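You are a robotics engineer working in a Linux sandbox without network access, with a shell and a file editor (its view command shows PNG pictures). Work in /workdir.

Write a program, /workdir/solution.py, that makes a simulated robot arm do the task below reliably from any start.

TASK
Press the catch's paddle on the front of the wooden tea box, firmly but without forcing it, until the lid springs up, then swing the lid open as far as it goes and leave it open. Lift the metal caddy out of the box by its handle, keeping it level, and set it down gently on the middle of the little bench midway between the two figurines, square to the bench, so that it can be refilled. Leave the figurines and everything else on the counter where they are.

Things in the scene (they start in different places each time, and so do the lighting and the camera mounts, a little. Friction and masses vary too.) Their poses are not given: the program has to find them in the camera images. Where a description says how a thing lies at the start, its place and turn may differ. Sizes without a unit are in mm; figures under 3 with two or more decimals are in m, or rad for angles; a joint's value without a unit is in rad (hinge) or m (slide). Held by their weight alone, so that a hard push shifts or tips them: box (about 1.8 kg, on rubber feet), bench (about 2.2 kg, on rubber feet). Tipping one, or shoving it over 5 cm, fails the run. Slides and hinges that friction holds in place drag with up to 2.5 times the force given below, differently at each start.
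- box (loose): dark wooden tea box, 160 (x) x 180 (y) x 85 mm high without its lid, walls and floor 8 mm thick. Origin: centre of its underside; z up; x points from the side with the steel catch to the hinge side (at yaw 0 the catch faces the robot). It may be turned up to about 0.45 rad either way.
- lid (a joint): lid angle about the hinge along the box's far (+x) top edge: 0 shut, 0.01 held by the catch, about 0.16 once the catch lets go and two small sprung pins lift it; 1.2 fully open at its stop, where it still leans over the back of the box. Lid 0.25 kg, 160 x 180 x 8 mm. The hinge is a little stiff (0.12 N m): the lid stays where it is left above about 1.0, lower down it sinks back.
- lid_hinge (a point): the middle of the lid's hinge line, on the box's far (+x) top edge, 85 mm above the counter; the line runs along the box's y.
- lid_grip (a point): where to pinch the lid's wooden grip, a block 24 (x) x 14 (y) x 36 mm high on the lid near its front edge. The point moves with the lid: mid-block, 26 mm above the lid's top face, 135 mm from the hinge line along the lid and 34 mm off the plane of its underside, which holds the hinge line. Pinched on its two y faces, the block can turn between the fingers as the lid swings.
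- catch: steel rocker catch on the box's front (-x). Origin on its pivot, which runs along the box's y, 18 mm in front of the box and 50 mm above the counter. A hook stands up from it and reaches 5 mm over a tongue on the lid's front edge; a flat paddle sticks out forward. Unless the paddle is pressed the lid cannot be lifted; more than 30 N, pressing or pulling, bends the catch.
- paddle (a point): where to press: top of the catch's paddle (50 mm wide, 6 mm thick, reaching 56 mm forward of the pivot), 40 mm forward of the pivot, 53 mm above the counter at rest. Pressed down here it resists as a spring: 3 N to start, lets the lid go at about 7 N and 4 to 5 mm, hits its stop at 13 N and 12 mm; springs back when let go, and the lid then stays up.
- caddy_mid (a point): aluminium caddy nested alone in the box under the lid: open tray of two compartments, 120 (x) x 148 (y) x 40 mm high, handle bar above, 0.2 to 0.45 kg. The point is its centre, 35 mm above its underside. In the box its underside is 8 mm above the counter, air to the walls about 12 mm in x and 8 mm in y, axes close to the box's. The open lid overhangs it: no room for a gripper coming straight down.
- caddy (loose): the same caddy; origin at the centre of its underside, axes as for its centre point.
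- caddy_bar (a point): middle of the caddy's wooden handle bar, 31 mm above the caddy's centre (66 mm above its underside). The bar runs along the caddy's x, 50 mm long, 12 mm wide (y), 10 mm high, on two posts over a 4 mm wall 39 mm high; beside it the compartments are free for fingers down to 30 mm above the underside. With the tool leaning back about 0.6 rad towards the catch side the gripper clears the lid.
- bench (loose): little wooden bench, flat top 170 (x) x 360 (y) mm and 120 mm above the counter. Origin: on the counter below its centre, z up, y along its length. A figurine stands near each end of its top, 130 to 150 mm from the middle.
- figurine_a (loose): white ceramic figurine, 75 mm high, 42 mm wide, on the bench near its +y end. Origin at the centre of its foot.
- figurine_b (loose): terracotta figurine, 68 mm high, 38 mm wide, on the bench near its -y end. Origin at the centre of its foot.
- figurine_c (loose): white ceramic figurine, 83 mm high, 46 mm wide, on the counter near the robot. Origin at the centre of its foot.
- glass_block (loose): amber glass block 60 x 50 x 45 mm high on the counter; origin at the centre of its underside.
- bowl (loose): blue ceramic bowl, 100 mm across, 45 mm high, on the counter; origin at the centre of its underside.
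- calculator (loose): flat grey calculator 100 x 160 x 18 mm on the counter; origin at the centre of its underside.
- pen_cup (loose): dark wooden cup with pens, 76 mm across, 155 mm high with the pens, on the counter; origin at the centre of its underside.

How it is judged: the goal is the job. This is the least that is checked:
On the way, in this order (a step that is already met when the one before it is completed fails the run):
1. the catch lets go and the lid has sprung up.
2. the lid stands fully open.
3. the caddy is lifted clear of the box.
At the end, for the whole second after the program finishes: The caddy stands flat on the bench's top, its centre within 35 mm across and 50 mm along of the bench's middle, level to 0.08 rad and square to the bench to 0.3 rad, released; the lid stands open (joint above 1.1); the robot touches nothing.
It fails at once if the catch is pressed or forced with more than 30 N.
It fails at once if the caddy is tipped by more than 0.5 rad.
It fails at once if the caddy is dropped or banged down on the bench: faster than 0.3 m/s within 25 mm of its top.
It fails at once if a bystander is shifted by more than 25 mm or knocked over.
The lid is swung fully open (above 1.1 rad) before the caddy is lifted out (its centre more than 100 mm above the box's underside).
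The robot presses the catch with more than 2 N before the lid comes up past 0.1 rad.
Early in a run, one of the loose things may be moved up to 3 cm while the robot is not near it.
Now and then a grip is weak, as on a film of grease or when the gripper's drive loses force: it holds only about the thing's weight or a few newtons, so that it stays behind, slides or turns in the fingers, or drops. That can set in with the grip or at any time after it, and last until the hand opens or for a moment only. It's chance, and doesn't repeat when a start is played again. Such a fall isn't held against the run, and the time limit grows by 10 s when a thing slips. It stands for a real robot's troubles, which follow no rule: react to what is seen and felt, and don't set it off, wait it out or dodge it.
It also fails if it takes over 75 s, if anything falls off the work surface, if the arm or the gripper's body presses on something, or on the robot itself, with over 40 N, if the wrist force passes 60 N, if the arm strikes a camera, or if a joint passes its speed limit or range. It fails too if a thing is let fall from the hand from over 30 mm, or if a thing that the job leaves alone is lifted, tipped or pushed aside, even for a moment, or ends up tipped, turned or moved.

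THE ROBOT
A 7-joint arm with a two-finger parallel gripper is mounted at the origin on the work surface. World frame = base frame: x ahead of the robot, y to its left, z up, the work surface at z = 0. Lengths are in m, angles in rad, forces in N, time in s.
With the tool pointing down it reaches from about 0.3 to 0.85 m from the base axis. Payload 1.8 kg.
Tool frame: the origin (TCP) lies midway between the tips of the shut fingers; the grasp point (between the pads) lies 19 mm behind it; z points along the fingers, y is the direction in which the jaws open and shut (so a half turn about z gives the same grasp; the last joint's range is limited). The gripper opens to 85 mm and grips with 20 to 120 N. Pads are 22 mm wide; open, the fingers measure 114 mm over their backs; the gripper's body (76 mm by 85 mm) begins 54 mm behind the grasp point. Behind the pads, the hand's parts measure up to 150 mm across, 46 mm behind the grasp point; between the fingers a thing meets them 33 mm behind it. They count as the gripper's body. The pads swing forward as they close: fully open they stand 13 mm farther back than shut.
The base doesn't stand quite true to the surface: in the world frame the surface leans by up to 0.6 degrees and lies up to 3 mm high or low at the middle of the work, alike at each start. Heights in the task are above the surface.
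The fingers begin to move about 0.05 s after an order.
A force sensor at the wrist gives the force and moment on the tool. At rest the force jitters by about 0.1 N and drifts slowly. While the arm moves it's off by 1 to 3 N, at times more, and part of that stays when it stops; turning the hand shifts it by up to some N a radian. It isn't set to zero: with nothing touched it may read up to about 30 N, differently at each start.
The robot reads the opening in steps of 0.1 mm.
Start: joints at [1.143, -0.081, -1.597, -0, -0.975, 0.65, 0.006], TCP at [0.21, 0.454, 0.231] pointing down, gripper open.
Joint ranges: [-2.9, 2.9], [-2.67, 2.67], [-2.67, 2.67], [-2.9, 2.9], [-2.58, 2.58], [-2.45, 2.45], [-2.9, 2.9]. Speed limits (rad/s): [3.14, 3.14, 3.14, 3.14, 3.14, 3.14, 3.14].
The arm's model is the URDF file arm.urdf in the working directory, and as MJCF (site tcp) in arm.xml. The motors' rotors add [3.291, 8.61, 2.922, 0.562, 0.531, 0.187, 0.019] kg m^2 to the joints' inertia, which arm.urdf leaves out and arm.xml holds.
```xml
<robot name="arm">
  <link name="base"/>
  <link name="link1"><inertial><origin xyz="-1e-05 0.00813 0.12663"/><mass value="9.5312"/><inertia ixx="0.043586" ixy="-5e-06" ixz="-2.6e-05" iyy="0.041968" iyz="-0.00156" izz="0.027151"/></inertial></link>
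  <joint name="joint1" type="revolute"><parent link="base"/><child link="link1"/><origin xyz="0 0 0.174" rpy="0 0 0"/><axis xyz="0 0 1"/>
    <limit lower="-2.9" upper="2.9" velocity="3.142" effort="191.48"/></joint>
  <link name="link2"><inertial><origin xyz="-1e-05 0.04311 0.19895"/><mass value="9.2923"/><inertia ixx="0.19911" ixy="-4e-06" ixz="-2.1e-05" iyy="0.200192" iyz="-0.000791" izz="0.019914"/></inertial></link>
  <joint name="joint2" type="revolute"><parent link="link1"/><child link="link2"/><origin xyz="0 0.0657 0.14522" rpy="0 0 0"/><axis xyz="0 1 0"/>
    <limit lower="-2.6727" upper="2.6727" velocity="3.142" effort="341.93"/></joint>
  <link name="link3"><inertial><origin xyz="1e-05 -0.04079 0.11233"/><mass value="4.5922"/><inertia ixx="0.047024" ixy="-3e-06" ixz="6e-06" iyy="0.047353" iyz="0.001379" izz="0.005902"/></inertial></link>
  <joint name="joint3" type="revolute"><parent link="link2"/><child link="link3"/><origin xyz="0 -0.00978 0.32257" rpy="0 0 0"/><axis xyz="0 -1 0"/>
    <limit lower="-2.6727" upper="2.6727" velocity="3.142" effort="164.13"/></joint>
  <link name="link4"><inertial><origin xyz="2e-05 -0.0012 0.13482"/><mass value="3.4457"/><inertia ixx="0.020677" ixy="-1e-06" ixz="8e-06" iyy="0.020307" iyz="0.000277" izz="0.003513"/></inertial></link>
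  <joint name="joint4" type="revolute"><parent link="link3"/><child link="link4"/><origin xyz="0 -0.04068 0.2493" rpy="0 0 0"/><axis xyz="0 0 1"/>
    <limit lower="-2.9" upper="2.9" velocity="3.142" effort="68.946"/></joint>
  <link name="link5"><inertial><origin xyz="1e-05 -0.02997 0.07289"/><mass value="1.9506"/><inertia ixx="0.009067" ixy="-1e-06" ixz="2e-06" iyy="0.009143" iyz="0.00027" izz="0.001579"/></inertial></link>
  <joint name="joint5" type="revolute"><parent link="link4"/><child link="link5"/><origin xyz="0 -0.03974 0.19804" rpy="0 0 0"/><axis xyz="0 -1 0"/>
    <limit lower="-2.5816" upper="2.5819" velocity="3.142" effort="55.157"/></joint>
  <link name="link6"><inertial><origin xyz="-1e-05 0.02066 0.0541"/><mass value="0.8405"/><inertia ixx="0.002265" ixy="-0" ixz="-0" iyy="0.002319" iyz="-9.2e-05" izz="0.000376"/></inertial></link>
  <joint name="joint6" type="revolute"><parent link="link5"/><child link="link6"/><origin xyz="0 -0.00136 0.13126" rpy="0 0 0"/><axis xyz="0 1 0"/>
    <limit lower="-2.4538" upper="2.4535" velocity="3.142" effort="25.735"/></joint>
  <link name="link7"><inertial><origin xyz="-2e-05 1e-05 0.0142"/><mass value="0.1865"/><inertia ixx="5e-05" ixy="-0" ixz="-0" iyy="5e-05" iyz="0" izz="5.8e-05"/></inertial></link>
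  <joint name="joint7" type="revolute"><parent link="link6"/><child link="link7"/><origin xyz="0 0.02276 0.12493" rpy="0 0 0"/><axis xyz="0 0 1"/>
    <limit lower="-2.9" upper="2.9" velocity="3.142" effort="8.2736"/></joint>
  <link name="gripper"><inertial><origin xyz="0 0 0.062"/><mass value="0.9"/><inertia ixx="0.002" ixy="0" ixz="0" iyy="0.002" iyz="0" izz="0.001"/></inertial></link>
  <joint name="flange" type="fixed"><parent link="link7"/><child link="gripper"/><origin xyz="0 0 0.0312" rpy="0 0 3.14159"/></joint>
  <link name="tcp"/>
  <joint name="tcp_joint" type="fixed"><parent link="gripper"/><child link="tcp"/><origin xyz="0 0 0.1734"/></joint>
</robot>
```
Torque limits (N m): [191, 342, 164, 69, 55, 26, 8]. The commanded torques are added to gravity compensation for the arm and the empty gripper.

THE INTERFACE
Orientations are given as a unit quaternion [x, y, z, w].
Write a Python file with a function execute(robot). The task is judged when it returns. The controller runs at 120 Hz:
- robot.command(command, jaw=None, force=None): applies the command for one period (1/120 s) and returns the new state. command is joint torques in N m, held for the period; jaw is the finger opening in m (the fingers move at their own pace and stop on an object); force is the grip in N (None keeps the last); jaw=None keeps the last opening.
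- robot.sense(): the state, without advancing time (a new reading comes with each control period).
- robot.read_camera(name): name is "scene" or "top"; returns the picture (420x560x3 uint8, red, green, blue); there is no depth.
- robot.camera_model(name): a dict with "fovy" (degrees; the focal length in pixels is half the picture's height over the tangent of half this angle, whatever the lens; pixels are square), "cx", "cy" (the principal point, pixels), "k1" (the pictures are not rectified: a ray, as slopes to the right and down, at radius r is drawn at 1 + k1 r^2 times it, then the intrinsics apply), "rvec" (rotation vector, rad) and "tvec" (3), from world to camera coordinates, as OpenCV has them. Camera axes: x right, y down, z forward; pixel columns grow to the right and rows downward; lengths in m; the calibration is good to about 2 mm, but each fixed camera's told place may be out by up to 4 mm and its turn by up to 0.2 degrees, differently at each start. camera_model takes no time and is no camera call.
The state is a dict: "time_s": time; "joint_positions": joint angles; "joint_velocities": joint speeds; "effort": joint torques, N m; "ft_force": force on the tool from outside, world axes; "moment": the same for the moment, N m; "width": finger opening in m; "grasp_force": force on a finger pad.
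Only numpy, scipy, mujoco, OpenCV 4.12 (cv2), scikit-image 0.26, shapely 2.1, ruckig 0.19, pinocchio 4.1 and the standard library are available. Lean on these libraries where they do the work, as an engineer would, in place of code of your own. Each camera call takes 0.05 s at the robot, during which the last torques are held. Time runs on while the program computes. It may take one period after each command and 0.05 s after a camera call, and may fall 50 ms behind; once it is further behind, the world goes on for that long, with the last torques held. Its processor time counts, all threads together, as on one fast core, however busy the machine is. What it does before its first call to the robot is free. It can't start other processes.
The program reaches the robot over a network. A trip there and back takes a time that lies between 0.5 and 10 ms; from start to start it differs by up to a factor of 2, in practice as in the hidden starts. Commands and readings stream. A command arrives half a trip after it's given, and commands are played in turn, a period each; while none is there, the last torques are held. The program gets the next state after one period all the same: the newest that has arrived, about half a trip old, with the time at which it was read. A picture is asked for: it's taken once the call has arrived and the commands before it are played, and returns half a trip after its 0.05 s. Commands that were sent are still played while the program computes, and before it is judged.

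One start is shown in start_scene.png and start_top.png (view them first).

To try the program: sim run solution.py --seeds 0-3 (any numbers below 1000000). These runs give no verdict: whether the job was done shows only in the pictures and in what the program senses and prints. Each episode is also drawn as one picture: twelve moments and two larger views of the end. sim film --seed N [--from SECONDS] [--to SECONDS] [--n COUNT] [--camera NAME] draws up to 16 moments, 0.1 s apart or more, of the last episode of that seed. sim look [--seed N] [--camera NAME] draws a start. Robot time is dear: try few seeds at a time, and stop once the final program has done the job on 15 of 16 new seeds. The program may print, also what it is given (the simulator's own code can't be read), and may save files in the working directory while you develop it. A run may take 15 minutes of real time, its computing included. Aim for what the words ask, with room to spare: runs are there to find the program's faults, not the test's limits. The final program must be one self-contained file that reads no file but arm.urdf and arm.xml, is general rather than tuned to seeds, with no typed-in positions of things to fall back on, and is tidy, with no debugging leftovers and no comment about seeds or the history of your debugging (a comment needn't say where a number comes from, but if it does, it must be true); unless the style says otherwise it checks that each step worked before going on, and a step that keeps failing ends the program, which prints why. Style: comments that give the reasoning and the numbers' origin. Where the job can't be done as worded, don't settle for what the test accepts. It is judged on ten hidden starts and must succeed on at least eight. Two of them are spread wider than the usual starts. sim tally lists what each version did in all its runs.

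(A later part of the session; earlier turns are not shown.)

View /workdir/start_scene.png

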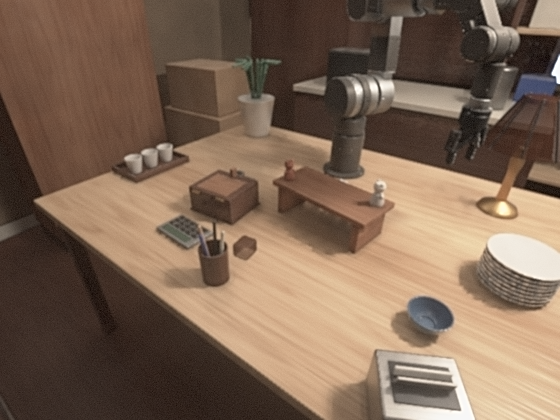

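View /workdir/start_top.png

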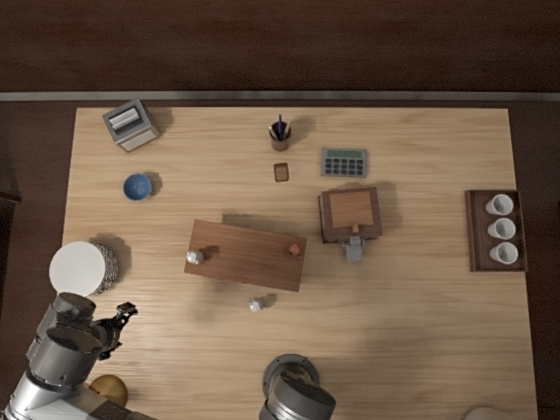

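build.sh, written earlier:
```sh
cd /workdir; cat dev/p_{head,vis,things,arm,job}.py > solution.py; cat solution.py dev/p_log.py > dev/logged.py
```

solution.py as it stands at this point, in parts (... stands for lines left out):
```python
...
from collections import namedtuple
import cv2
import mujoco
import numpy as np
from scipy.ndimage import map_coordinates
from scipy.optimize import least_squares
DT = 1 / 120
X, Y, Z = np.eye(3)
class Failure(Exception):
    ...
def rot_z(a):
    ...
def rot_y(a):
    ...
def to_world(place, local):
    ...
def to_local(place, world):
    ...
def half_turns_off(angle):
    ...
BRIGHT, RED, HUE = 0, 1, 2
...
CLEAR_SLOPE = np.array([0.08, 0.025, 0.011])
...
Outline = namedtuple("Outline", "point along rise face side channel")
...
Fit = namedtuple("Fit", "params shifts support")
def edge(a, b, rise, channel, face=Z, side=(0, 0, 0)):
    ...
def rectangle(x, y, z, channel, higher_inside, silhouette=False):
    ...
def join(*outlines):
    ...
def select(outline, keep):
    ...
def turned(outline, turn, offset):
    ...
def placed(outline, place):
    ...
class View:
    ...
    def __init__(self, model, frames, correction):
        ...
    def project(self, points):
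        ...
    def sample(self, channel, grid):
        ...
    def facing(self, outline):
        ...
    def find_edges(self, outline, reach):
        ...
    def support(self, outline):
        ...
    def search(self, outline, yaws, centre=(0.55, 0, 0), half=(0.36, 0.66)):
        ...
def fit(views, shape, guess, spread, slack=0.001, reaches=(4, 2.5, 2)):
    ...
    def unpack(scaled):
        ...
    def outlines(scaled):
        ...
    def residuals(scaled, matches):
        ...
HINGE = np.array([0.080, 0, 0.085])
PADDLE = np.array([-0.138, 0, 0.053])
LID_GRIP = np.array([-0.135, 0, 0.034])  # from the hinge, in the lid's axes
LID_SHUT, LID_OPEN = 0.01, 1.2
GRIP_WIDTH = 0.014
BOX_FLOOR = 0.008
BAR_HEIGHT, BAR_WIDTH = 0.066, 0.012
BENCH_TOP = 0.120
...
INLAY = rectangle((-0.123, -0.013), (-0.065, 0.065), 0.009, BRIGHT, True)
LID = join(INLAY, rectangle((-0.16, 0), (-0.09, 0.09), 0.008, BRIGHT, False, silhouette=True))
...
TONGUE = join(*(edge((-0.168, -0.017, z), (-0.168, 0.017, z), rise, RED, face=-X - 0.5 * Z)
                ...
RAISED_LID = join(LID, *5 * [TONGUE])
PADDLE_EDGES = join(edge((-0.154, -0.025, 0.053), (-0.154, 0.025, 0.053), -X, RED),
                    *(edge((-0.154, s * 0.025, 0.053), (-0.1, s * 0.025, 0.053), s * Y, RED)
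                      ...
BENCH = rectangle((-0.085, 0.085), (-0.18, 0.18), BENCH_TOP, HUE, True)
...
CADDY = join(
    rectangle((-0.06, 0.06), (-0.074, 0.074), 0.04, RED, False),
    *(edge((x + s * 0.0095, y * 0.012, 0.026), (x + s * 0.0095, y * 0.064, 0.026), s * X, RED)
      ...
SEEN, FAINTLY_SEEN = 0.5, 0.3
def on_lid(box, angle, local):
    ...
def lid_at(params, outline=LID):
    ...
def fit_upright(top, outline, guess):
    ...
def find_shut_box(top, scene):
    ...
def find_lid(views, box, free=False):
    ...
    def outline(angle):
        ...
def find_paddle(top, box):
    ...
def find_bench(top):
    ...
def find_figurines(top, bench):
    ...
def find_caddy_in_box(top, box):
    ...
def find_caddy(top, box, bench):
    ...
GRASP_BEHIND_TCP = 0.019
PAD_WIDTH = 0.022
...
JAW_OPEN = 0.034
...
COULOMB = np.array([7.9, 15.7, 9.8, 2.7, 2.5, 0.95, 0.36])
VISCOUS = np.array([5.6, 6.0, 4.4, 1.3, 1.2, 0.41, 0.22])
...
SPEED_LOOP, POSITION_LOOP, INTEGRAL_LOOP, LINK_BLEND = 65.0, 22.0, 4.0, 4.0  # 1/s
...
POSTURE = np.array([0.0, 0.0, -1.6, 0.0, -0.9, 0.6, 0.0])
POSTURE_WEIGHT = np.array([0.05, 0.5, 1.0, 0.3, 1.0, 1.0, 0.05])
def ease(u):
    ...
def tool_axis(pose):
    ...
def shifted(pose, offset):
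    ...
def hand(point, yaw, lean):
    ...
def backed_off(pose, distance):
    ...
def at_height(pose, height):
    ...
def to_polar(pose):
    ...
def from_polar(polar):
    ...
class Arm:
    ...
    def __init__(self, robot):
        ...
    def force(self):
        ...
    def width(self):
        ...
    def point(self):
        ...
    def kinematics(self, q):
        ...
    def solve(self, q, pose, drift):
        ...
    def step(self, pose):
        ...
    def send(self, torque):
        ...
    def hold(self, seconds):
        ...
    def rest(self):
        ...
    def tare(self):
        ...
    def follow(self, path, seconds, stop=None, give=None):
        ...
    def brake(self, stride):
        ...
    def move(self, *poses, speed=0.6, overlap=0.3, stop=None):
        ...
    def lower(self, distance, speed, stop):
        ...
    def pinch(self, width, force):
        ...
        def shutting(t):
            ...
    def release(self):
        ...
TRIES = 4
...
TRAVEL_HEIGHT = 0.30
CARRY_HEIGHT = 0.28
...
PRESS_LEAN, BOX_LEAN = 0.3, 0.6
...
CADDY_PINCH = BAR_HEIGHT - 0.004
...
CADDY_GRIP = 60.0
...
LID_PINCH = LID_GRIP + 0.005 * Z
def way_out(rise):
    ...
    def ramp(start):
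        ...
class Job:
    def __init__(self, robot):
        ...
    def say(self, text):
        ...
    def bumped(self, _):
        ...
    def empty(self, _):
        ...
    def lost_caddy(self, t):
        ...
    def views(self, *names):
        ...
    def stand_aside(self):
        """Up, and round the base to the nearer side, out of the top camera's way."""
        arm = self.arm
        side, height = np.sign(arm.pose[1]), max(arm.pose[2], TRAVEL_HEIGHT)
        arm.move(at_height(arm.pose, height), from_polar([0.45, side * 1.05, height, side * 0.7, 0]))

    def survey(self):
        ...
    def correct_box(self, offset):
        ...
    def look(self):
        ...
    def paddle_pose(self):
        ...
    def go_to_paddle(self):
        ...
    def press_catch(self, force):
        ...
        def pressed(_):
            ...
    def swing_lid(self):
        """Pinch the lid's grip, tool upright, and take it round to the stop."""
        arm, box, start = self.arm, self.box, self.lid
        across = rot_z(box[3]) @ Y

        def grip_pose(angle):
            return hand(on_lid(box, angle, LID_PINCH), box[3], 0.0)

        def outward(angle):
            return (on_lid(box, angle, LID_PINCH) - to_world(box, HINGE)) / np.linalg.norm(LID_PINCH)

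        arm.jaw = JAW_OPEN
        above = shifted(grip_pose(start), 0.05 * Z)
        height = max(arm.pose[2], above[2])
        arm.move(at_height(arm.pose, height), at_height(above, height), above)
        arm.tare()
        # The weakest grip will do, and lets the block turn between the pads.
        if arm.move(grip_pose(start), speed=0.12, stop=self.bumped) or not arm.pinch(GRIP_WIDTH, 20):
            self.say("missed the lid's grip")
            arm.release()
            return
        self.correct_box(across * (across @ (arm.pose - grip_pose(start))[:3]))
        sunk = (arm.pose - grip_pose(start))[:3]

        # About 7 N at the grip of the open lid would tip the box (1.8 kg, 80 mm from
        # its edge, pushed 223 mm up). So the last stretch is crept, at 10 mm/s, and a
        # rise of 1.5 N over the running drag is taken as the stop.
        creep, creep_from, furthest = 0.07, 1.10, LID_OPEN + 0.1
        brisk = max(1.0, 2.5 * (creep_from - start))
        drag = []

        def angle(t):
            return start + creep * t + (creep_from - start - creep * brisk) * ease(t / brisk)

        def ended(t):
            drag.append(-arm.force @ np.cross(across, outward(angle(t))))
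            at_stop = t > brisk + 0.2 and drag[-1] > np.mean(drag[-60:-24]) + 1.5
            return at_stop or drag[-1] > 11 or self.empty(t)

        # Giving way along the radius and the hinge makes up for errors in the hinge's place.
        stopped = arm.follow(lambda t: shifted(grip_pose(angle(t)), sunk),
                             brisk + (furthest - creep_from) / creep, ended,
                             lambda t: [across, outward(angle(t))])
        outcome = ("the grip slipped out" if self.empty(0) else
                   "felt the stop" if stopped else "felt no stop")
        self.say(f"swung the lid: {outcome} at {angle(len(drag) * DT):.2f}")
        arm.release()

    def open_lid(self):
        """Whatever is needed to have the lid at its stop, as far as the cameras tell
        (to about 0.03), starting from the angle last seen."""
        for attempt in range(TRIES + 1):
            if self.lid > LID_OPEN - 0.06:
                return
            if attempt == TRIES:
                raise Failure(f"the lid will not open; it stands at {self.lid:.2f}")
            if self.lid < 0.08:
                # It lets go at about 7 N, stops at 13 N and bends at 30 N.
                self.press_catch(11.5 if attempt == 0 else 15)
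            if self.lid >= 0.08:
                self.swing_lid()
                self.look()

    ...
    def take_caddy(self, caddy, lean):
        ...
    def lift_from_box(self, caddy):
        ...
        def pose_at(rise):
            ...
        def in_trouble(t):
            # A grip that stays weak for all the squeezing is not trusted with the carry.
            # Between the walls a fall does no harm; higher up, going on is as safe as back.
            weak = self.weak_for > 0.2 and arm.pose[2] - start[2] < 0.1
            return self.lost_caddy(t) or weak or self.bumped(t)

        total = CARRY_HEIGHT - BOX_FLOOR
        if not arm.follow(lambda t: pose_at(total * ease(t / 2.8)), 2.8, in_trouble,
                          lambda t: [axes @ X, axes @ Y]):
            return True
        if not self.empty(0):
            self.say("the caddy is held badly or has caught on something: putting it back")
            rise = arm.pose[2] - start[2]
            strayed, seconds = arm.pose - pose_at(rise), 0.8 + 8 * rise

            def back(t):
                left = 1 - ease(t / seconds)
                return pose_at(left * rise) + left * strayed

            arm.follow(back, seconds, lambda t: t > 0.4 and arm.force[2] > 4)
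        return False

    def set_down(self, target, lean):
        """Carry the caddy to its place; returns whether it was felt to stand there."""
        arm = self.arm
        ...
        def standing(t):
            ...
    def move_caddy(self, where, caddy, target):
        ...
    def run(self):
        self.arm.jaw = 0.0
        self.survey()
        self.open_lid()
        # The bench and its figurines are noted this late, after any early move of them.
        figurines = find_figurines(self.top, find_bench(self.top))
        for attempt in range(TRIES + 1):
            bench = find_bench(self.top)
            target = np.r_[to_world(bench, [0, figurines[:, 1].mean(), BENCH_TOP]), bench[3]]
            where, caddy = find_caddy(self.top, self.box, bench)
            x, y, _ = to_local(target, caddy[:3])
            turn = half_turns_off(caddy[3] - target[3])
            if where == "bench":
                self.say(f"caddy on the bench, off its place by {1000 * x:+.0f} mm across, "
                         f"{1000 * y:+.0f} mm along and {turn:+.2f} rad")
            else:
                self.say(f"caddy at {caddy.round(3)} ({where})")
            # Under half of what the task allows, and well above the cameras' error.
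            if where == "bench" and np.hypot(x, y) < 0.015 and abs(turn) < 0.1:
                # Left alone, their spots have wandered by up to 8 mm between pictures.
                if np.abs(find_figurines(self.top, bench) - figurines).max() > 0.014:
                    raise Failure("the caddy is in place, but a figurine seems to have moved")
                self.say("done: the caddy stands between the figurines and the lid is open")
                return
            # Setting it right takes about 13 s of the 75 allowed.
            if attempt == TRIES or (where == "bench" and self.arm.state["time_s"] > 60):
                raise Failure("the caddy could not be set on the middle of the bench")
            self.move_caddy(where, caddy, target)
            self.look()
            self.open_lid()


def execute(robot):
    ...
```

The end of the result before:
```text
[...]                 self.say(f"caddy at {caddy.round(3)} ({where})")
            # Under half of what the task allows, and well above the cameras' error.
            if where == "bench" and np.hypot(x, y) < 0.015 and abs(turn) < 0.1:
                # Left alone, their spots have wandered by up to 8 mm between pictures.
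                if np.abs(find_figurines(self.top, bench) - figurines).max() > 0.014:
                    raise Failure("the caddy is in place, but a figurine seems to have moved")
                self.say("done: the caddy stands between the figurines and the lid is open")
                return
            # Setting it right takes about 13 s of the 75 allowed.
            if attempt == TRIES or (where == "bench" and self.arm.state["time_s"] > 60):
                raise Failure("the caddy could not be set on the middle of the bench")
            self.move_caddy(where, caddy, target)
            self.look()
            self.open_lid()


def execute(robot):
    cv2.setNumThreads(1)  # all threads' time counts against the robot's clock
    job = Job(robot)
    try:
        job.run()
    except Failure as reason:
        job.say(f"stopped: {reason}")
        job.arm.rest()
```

```bash
cd /workdir; python - <<'E'
def sub(f,a,b):
    s=open(f).read(); assert a in s,a; open(f,'w').write(s.replace(a,b))
j='dev/p_job.py'
sub(j,"lambda t: t > 0.4 and arm.force[2] > 4)","lambda t: arm.force[2] > 4 or self.empty(t))")
sub(j,'''        arm.move(at_height(arm.pose, height), from_polar([0.45, side * 1.05, height, side * 0.7, 0]))''','''        aside = from_polar([0.45, side * 1.05, height, side * 0.7, 0])
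        arm.move(at_height(arm.pose, height), aside)''')
sub(j,'''            return (on_lid(box, angle, LID_PINCH) - to_world(box, HINGE)) / np.linalg.norm(LID_PINCH)''','''            return rot_z(box[3]) @ rot_y(angle) @ LID_PINCH / np.linalg.norm(LID_PINCH)''')
sub(j,'''        # The weakest grip will do, and lets the block turn between the pads.
        if arm.move(grip_pose(start), speed=0.12, stop=self.bumped) or not arm.pinch(GRIP_WIDTH, 20):''','''        blocked = arm.move(grip_pose(start), speed=0.12, stop=self.bumped)
        # The lightest grip will do, and lets the block turn between the pads.
        if blocked or not arm.pinch(GRIP_WIDTH, 20.0):''')
sub(j,'''        self.correct_box(across * (across @ (arm.pose - grip_pose(start))[:3]))
        sunk = (arm.pose - grip_pose(start))[:3]
''','''        # Centred on the grip, the hand tells the box's y better than the cameras do.
        self.correct_box(across * (across @ (arm.pose - grip_pose(start))[:3]))
        pinch_offset = (arm.pose - grip_pose(start))[:3]
''')
sub(j,"grip_pose(angle(t)), sunk)","grip_pose(angle(t)), pinch_offset)")
sub(j,'''        # rise of 1.5 N over the running drag is taken as the stop.
''','''        # rise of 1.5 N over the drag of 0.2 to 0.5 s before is taken as the stop. The
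        # drag alone (weight, hinge, turning in the pads) is 4 to 8 N; 11 N means a jam.
''')
sub(j,"takes about 13 s of the 75","takes up to 15 s of the 75"); sub(j,'["time_s"] > 60','["time_s"] > 58')
sub(j,'''        """Whatever is needed to have the lid at its stop, as far as the cameras tell
        (to about 0.03), starting from the angle last seen."""''','''        """Whatever is needed to have the lid at its stop, from the angle last seen.
        The cameras tell the angle to about 0.02; 0.08 is halfway from shut to sprung."""''')
for f in('head','vis','things','arm'):
    f=f'dev/p_{f}.py'; s=open(f).read().rstrip('\n')+'\n\n'; open(f,'w').write(s)
E
bash dev/build.sh; awk 'length>100' solution.py; python -c "import solution"; sim run solution.py --seeds 1000-1005
```

```text
seed 1000: ran (36.39 s, 0.41 s of it while the program computed)
  peaks (forces smoothed over 0.04 s; joint_speed as a share of its limit): {'wrist_N': 13.22, 'joint_speed': 0.45}
  printed:
      0.1 s  box at [ 0.557 -0.191  0.003 -0.266], support [0.97 0.88]
      6.4 s  pressed the paddle with 11.9 N, 9 mm deep, met -3.9 mm from where it was seen
      7.2 s  lid at 0.14, support [0.94]
     15.7 s  swung the lid: felt the stop at 1.21
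     18.2 s  lid at 1.20, support [1.   0.81]
     18.2 s  caddy at [ 0.561 -0.193  0.007 -0.281] (box)
     31.7 s  set the caddy down
     34.7 s  lid at 1.20, support [1.   0.81]
     34.7 s  caddy on the bench, off its place by +1 mm across, -2 mm along and +0.01 rad
     34.7 s  done: the caddy stands between the figurines and the lid is open
seed 1001: ran (45.45 s, 0.62 s of it while the program computed)
  peaks (forces smoothed over 0.04 s; joint_speed as a share of its limit): {'wrist_N': 13.17, 'joint_speed': 0.44}
  printed:
      0.1 s  box at [ 0.509  0.259 -0.002  0.319], support [0.99 0.96]
      5.6 s  pressed the paddle with 12.0 N, 10 mm deep, met -0.7 mm from where it was seen
      6.3 s  lid at 0.15, support [0.95]
     15.1 s  swung the lid: felt the stop at 1.23
     17.5 s  lid at 1.21, support [1.   0.85]
     17.5 s  caddy at [0.509 0.257 0.005 0.331] (box)
     23.5 s  the caddy is slipping: squeezing harder
     23.7 s  the caddy is held badly or has caught on something: putting it back
     27.7 s  lid at 1.21, support [1.   0.85]
     27.7 s  caddy at [0.509 0.255 0.005 0.327] (box)
     41.0 s  set the caddy down
     43.8 s  lid at 1.20, support [1.   0.85]
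     43.8 s  caddy on the bench, off its place by +2 mm across, +0 mm along and -0.01 rad
     43.8 s  done: the caddy stands between the figurines and the lid is open
seed 1002: ran (37.68 s, 0.42 s of it while the program computed)
  peaks (forces smoothed over 0.04 s; joint_speed as a share of its limit): {'wrist_N': 13.28, 'joint_speed': 0.49}
  printed:
      0.1 s  box at [ 0.566 -0.284  0.002 -0.096], support [0.92 0.87]
      6.7 s  pressed the paddle with 11.8 N, 9 mm deep, met -2.7 mm from where it was seen
      7.5 s  lid at 0.15, support [0.91]
     16.1 s  swung the lid: felt the stop at 1.23
     18.6 s  lid at 1.20, support [1.   0.68]
     18.6 s  caddy at [ 0.567 -0.286  0.007 -0.1  ] (box)
     33.0 s  set the caddy down
     36.0 s  lid at 1.20, support [1.   0.67]
     36.0 s  caddy on the bench, off its place by -1 mm across, -3 mm along and +0.00 rad
     36.0 s  done: the caddy stands between the figurines and the lid is open
seed 1003: ran (35.93 s, 0.49 s of it while the program computed)
  peaks (forces smoothed over 0.04 s; joint_speed as a share of its limit): {'wrist_N': 12.73, 'joint_speed': 0.43}
  printed:
      0.1 s  box at [0.614 0.149 0.002 0.148], support [0.94 0.88]
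      6.0 s  pressed the paddle with 11.8 N, 9 mm deep, met -3.9 mm from where it was seen
      6.8 s  lid at 0.14, support [0.94]
     15.4 s  swung the lid: felt the stop at 1.22
     18.1 s  lid at 1.20, support [1.   0.76]
     18.1 s  caddy at [0.617 0.146 0.007 0.157] (box)
     31.5 s  set the caddy down
     34.3 s  lid at 1.19, support [1.   0.76]
     34.3 s  caddy on the bench, off its place by +1 mm across, +5 mm along and -0.00 rad
     34.3 s  done: the caddy stands between the figurines and the lid is open
seed 1004: ran (35.72 s, 0.42 s of it while the program computed)
  peaks (forces smoothed over 0.04 s; joint_speed as a share of its limit): {'wrist_N': 12.58, 'joint_speed': 0.49}
  printed:
      0.1 s  box at [ 0.542  0.26  -0.003 -0.111], support [0.98 0.95]
      5.4 s  pressed the paddle with 11.8 N, 9 mm deep, met +0.3 mm from where it was seen
      6.2 s  lid at 0.14, support [0.92]
     14.7 s  swung the lid: felt the stop at 1.22
     17.2 s  lid at 1.20, support [0.77 0.78]
     17.2 s  caddy at [ 0.545  0.264  0.005 -0.13 ] (box)
     31.3 s  set the caddy down
     34.1 s  lid at 1.20, support [0.82 0.78]
     34.1 s  caddy on the bench, off its place by +2 mm across, +2 mm along and -0.00 rad
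     34.1 s  done: the caddy stands between the figurines and the lid is open
seed 1005: ran (35.12 s, 0.42 s of it while the program computed)
  peaks (forces smoothed over 0.04 s; joint_speed as a share of its limit): {'wrist_N': 12.57, 'joint_speed': 0.42}
  printed:
      0.1 s  box at [ 0.486  0.27  -0.003  0.122], support [0.99 0.97]
      5.4 s  pressed the paddle with 11.7 N, 10 mm deep, met +0.0 mm from where it was seen
      6.2 s  lid at 0.14, support [0.95]
     14.7 s  swung the lid: felt the stop at 1.22
     17.1 s  lid at 1.20, support [0.74 0.8 ]
     17.1 s  caddy at [0.484 0.276 0.005 0.127] (box)
     30.3 s  set the caddy down
     33.5 s  lid at 1.20, support [0.78 0.8 ]
     33.5 s  caddy on the bench, off its place by +3 mm across, -0 mm along and -0.01 rad
     33.5 s  done: the caddy stands between the figurines and the lid is open
seed 1000 drawn, picture: /workdir/pics/film_26_1000.png
seed 1001 drawn, picture: /workdir/pics/film_26_1001.png
seed 1002 drawn, picture: /workdir/pics/film_26_1002.png
seed 1003 drawn, picture: /workdir/pics/film_26_1003.png
seed 1004 drawn, picture: /workdir/pics/film_26_1004.png
seed 1005 drawn, picture: /workdir/pics/film_26_1005.png
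6 run
```

```bash
cd /workdir; sim run solution.py --seeds 1006-1015
```

```text
seed 1006: ran (36.78 s, 0.4 s of it while the program computed)
  peaks (forces smoothed over 0.04 s; joint_speed as a share of its limit): {'wrist_N': 12.97, 'joint_speed': 0.46}
  printed:
      0.1 s  box at [ 0.507 -0.265  0.    -0.232], support [0.88 0.89]
      6.7 s  pressed the paddle with 11.8 N, 10 mm deep, met -1.8 mm from where it was seen
      7.5 s  lid at 0.14, support [0.94]
     16.2 s  swung the lid: felt the stop at 1.23
     18.6 s  lid at 1.20, support [1.   0.79]
     18.6 s  caddy at [ 0.508 -0.265  0.007 -0.253] (box)
     32.3 s  set the caddy down
     35.1 s  lid at 1.20, support [1.   0.77]
     35.1 s  caddy on the bench, off its place by +0 mm across, -0 mm along and +0.00 rad
     35.1 s  done: the caddy stands between the figurines and the lid is open
seed 1007: ran (36.52 s, 0.42 s of it while the program computed)
  peaks (forces smoothed over 0.04 s; joint_speed as a share of its limit): {'wrist_N': 12.88, 'joint_speed': 0.47}
  printed:
      0.1 s  box at [ 0.553 -0.285 -0.    -0.269], support [0.98 0.9 ]
      6.5 s  pressed the paddle with 11.7 N, 10 mm deep, met -0.9 mm from where it was seen
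      7.3 s  lid at 0.15, support [0.94]
     16.1 s  swung the lid: felt the stop at 1.23
     18.5 s  lid at 1.20, support [1.   0.79]
     18.5 s  caddy at [ 0.553 -0.283  0.007 -0.258] (box)
     31.9 s  set the caddy down
     34.9 s  lid at 1.20, support [1.   0.83]
     34.9 s  caddy on the bench, off its place by -3 mm across, -0 mm along and -0.00 rad
     34.9 s  done: the caddy stands between the figurines and the lid is open
seed 1008: ran (39.42 s, 0.47 s of it while the program computed)
  peaks (forces smoothed over 0.04 s; joint_speed as a share of its limit): {'wrist_N': 13.03, 'joint_speed': 0.5}
  printed:
      0.1 s  box at [ 0.593 -0.281  0.001  0.437], support [0.81 0.97]
      6.8 s  pressed the paddle with 12.1 N, 7 mm deep, met -1.8 mm from where it was seen
      7.6 s  lid at 0.14, support [0.86]
     15.8 s  swung the lid: felt the stop at 1.20
     18.4 s  lid at 1.21, support [0.72 0.68]
     18.4 s  caddy at [ 0.595 -0.288  0.008  0.428] (box)
     34.5 s  set the caddy down
     37.8 s  lid at 1.20, support [0.79 0.69]
     37.8 s  caddy on the bench, off its place by +1 mm across, -2 mm along and +0.00 rad
     37.8 s  done: the caddy stands between the figurines and the lid is open
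seed 1009: ran (36.18 s, 0.45 s of it while the program computed)
  peaks (forces smoothed over 0.04 s; joint_speed as a share of its limit): {'wrist_N': 13.12, 'joint_speed': 0.49}
  printed:
      0.1 s  box at [ 0.603  0.149 -0.002 -0.196], support [0.89 0.93]
      5.7 s  pressed the paddle with 12.1 N, 10 mm deep, met +0.1 mm from where it was seen
      6.5 s  lid at 0.14, support [0.92]
     15.1 s  swung the lid: felt the stop at 1.22
     17.8 s  lid at 1.19, support [0.5 0.8]
     17.8 s  caddy at [ 0.602  0.151  0.006 -0.186] (box)
     31.8 s  set the caddy down
     34.5 s  lid at 1.20, support [1.   0.78]
     34.5 s  caddy on the bench, off its place by +1 mm across, +4 mm along and +0.00 rad
     34.5 s  done: the caddy stands between the figurines and the lid is open
seed 1010: ran (37.83 s, 0.41 s of it while the program computed)
  peaks (forces smoothed over 0.04 s; joint_speed as a share of its limit): {'wrist_N': 12.92, 'joint_speed': 0.49}
  printed:
      0.1 s  box at [ 0.54  -0.146 -0.001  0.43 ], support [0.74 0.98]
      6.7 s  pressed the paddle with 12.1 N, 10 mm deep, met -0.7 mm from where it was seen
      7.5 s  lid at 0.15, support [0.99]
     16.2 s  swung the lid: felt the stop at 1.23
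     18.7 s  lid at 1.21, support [0.76 0.81]
     18.7 s  caddy at [ 0.542 -0.151  0.007  0.407] (box)
     33.4 s  set the caddy down
     36.2 s  lid at 1.21, support [0.77 0.8 ]
     36.2 s  caddy on the bench, off its place by +3 mm across, -1 mm along and -0.00 rad
     36.2 s  done: the caddy stands between the figurines and the lid is open
seed 1011: ran (35.78 s, 0.42 s of it while the program computed)
  peaks (forces smoothed over 0.04 s; joint_speed as a share of its limit): {'wrist_N': 13.49, 'joint_speed': 0.43}
  printed:
      0.1 s  box at [ 0.563 -0.149  0.001 -0.382], support [0.9  0.87]
      6.0 s  pressed the paddle with 12.0 N, 8 mm deep, met -2.0 mm from where it was seen
      6.8 s  lid at 0.14, support [0.96]
     15.3 s  swung the lid: felt the stop at 1.21
     17.8 s  lid at 1.19, support [1.   0.78]
     17.8 s  caddy at [ 0.562 -0.156  0.007 -0.383] (box)
     31.3 s  set the caddy down
     34.1 s  lid at 1.19, support [1.   0.79]
     34.1 s  caddy on the bench, off its place by -1 mm across, -5 mm along and +0.01 rad
     34.1 s  done: the caddy stands between the figurines and the lid is open
seed 1012: ran (35.65 s, 0.42 s of it while the program computed)
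  peaks (forces smoothed over 0.04 s; joint_speed as a share of its limit): {'wrist_N': 12.94, 'joint_speed': 0.43}
  printed:
      0.1 s  box at [0.605 0.141 0.002 0.325], support [0.85 0.93]
      5.9 s  pressed the paddle with 11.7 N, 8 mm deep, met -3.4 mm from where it was seen
      6.7 s  lid at 0.14, support [0.96]
     15.2 s  swung the lid: felt the stop at 1.22
     17.9 s  lid at 1.20, support [1.   0.86]
     17.9 s  caddy at [0.607 0.143 0.007 0.311] (box)
     31.4 s  set the caddy down
     34.0 s  lid at 1.20, support [1.   0.86]
     34.0 s  caddy on the bench, off its place by +0 mm across, +3 mm along and -0.00 rad
     34.0 s  done: the caddy stands between the figurines and the lid is open
seed 1013: ran (36.48 s, 0.39 s of it while the program computed)
  peaks (forces smoothed over 0.04 s; joint_speed as a share of its limit): {'wrist_N': 13.13, 'joint_speed': 0.47}
  printed:
      0.1 s  box at [ 0.565  0.131  0.001 -0.047], support [0.82 0.9 ]
      5.8 s  pressed the paddle with 11.9 N, 9 mm deep, met -3.4 mm from where it was seen
      6.7 s  lid at 0.14, support [0.99]
     15.1 s  swung the lid: felt the stop at 1.21
     17.7 s  lid at 1.19, support [0.65 0.77]
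     17.7 s  caddy at [ 0.566  0.133  0.006 -0.018] (box)
     32.0 s  set the caddy down
     34.8 s  lid at 1.20, support [1.   0.76]
     34.8 s  caddy on the bench, off its place by +1 mm across, +2 mm along and -0.01 rad
     34.8 s  done: the caddy stands between the figurines and the lid is open
seed 1014: ran (37.33 s, 0.42 s of it while the program computed)
  peaks (forces smoothed over 0.04 s; joint_speed as a share of its limit): {'wrist_N': 12.59, 'joint_speed': 0.49}
  printed:
      0.1 s  box at [ 0.532 -0.135  0.     0.444], support [0.82 0.91]
      6.6 s  pressed the paddle with 11.8 N, 8 mm deep, met -1.8 mm from where it was seen
      7.4 s  lid at 0.14, support [0.96]
     15.8 s  swung the lid: felt the stop at 1.21
     18.3 s  lid at 1.21, support [0.72 0.77]
     18.3 s  caddy at [ 0.532 -0.137  0.007  0.43 ] (box)
     32.8 s  set the caddy down
     35.7 s  lid at 1.20, support [0.8  0.79]
     35.7 s  caddy on the bench, off its place by +2 mm across, +1 mm along and +0.01 rad
     35.7 s  done: the caddy stands between the figurines and the lid is open
seed 1015: ran (36.92 s, 0.46 s of it while the program computed)
  peaks (forces smoothed over 0.04 s; joint_speed as a share of its limit): {'wrist_N': 13.06, 'joint_speed': 0.43}
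  printed:
      0.1 s  box at [ 0.564 -0.197  0.    -0.374], support [0.83 0.91]
      6.4 s  pressed the paddle with 11.9 N, 11 mm deep, met -1.6 mm from where it was seen
      7.2 s  lid at 0.16, support [0.91]
     16.1 s  swung the lid: felt the stop at 1.24
     18.6 s  lid at 1.20, support [1.   0.74]
     18.6 s  caddy at [ 0.563 -0.199  0.007 -0.352] (box)
     32.3 s  set the caddy down
     35.3 s  lid at 1.20, support [1.   0.74]
     35.3 s  caddy on the bench, off its place by +2 mm across, -1 mm along and +0.01 rad
     35.3 s  done: the caddy stands between the figurines and the lid is open
seed 1006 drawn, picture: /workdir/pics/film_36_1006.png
seed 1007 drawn, picture: /workdir/pics/film_36_1007.png
seed 1008 drawn, picture: /workdir/pics/film_36_1008.png
seed 1009 drawn, picture: /workdir/pics/film_36_1009.png
seed 1010 drawn, picture: /workdir/pics/film_36_1010.png
seed 1011 drawn, picture: /workdir/pics/film_36_1011.png
seed 1012 drawn, picture: /workdir/pics/film_36_1012.png
seed 1013 drawn, picture: /workdir/pics/film_36_1013.png
seed 1014 drawn, picture: /workdir/pics/film_36_1014.png
seed 1015 drawn, picture: /workdir/pics/film_36_1015.png
10 run
```

```bash
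cd /workdir; for s in $(seq 1000 1015); do p=$(sim look --seed $s --camera top | awk '{print $2}'); mv $p looks/top_$s.png; done
python - <<'E'
import cv2,glob,numpy as np
E=[];D=[]
for s in range(1000,1016):
    e=cv2.resize(cv2.imread(glob.glob(f'pics/film_*_{s}.png')[0])[675:1125,:600],(560,420),interpolation=cv2.INTER_AREA); a=cv2.imread(f'looks/top_{s}.png')
    c=lambda x:cv2.resize(x[110:335,110:480],None,fx=1.3,fy=1.3,interpolation=cv2.INTER_CUBIC)
    g=lambda x:cv2.GaussianBlur(x,(0,0),.8).astype(int)
    E.append(c(e)); D.append(c(np.clip(128+2*(g(e)-g(a)),0,255).astype(np.uint8)))
for n,T in(('z',E),('p',D)): cv2.imwrite(f'pics/{n}.png',np.vstack([np.hstack(T[i:i+4]) for i in range(0,16,4)]))
E
sim tally
```

View /workdir/pics/z.png

View /workdir/pics/p.png

```text
version 1, dev/capture.py: 4 runs, on seeds 0-3; peak wrist force 2 N, highest fall 0 mm, largest shift of a thing to be left alone 0 mm
version 2, dev/ident.py: 1 runs, on seeds 0; peak wrist force 2 N, highest fall 0 mm, largest shift of a thing to be left alone 0 mm
version 3, dev/logged.py: 1 runs, on seeds 0; peak wrist force 13 N, highest fall 6 mm, largest shift of a thing to be left alone 0 mm
version 4, dev/logged.py: 10 runs, on seeds 0-9; peak wrist force 14 N, highest fall 0 mm, largest shift of a thing to be left alone 0 mm
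version 5, dev/injA.py: 1 runs, on seeds 10; peak wrist force 13 N, highest fall 36 mm, largest shift of a thing to be left alone 0 mm
version 6, dev/injB.py: 1 runs, on seeds 11; peak wrist force 12 N, highest fall 40 mm, largest shift of a thing to be left alone 0 mm
version 7, dev/injC.py: 1 runs, on seeds 16; peak wrist force 39 N, highest fall 103 mm, largest shift of a thing to be left alone 60 mm
version 8, dev/injD.py: 1 runs, on seeds 13; peak wrist force 14 N, highest fall 0 mm, largest shift of a thing to be left alone 0 mm
version 9, solution.py as it stands: 16 runs, on seeds 1000-1015; peak wrist force 14 N, highest fall 0 mm, largest shift of a thing to be left alone 0 mm
```

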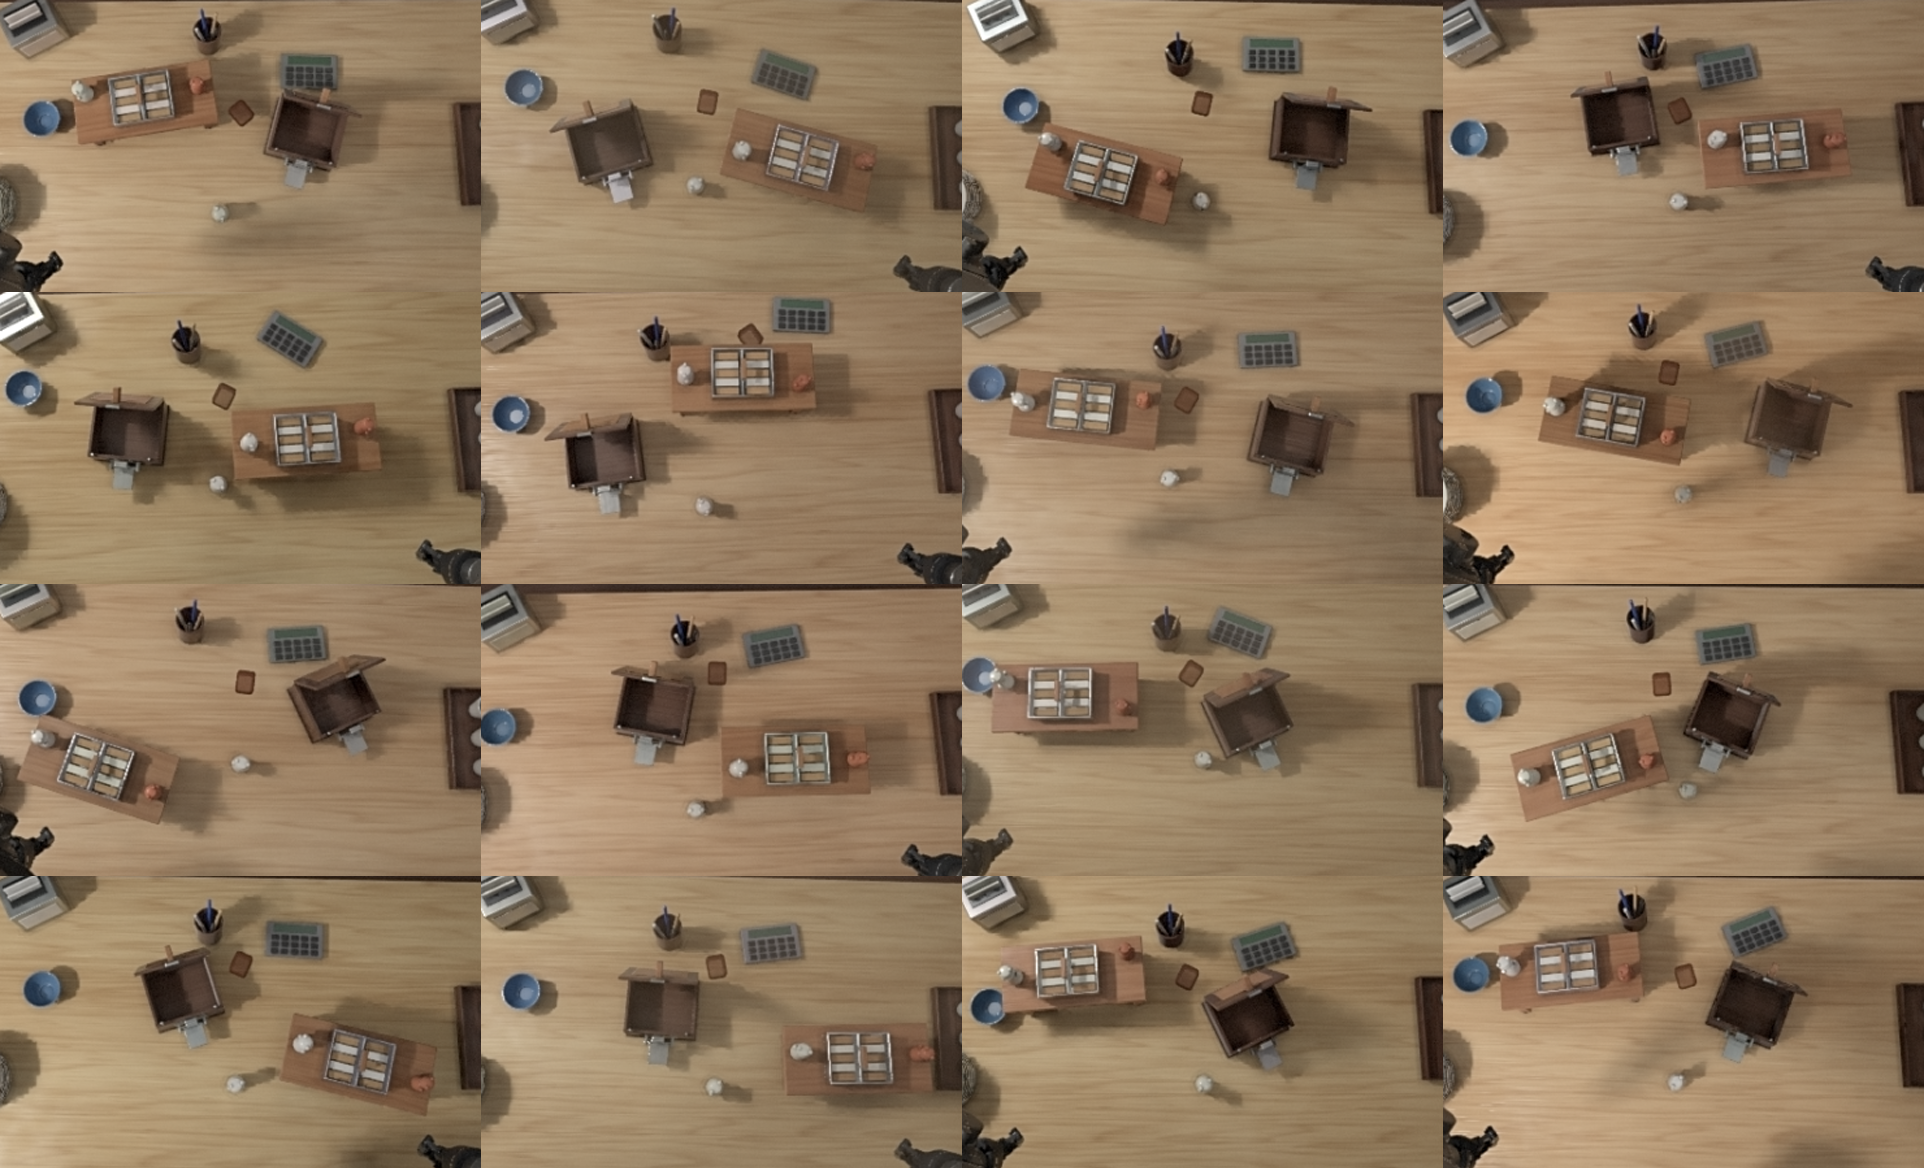

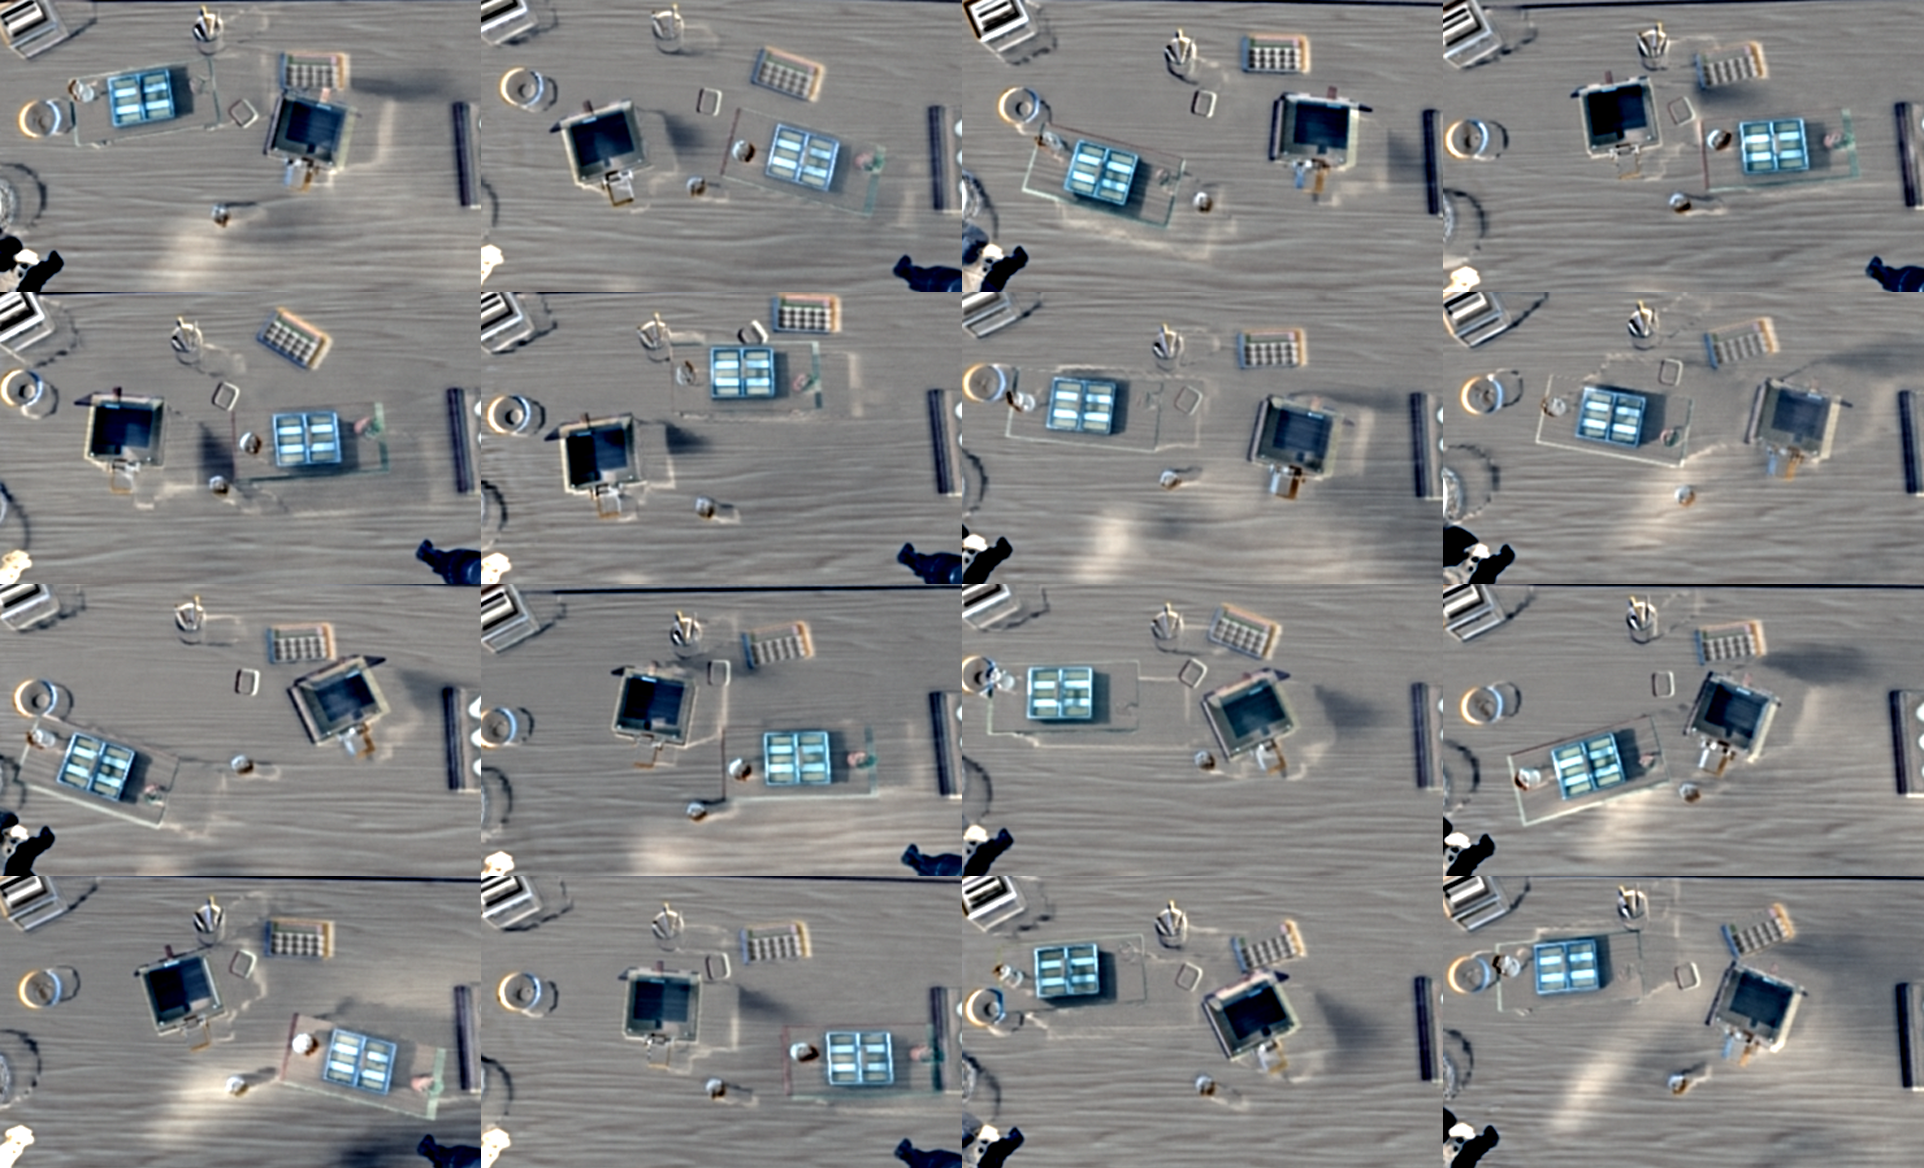

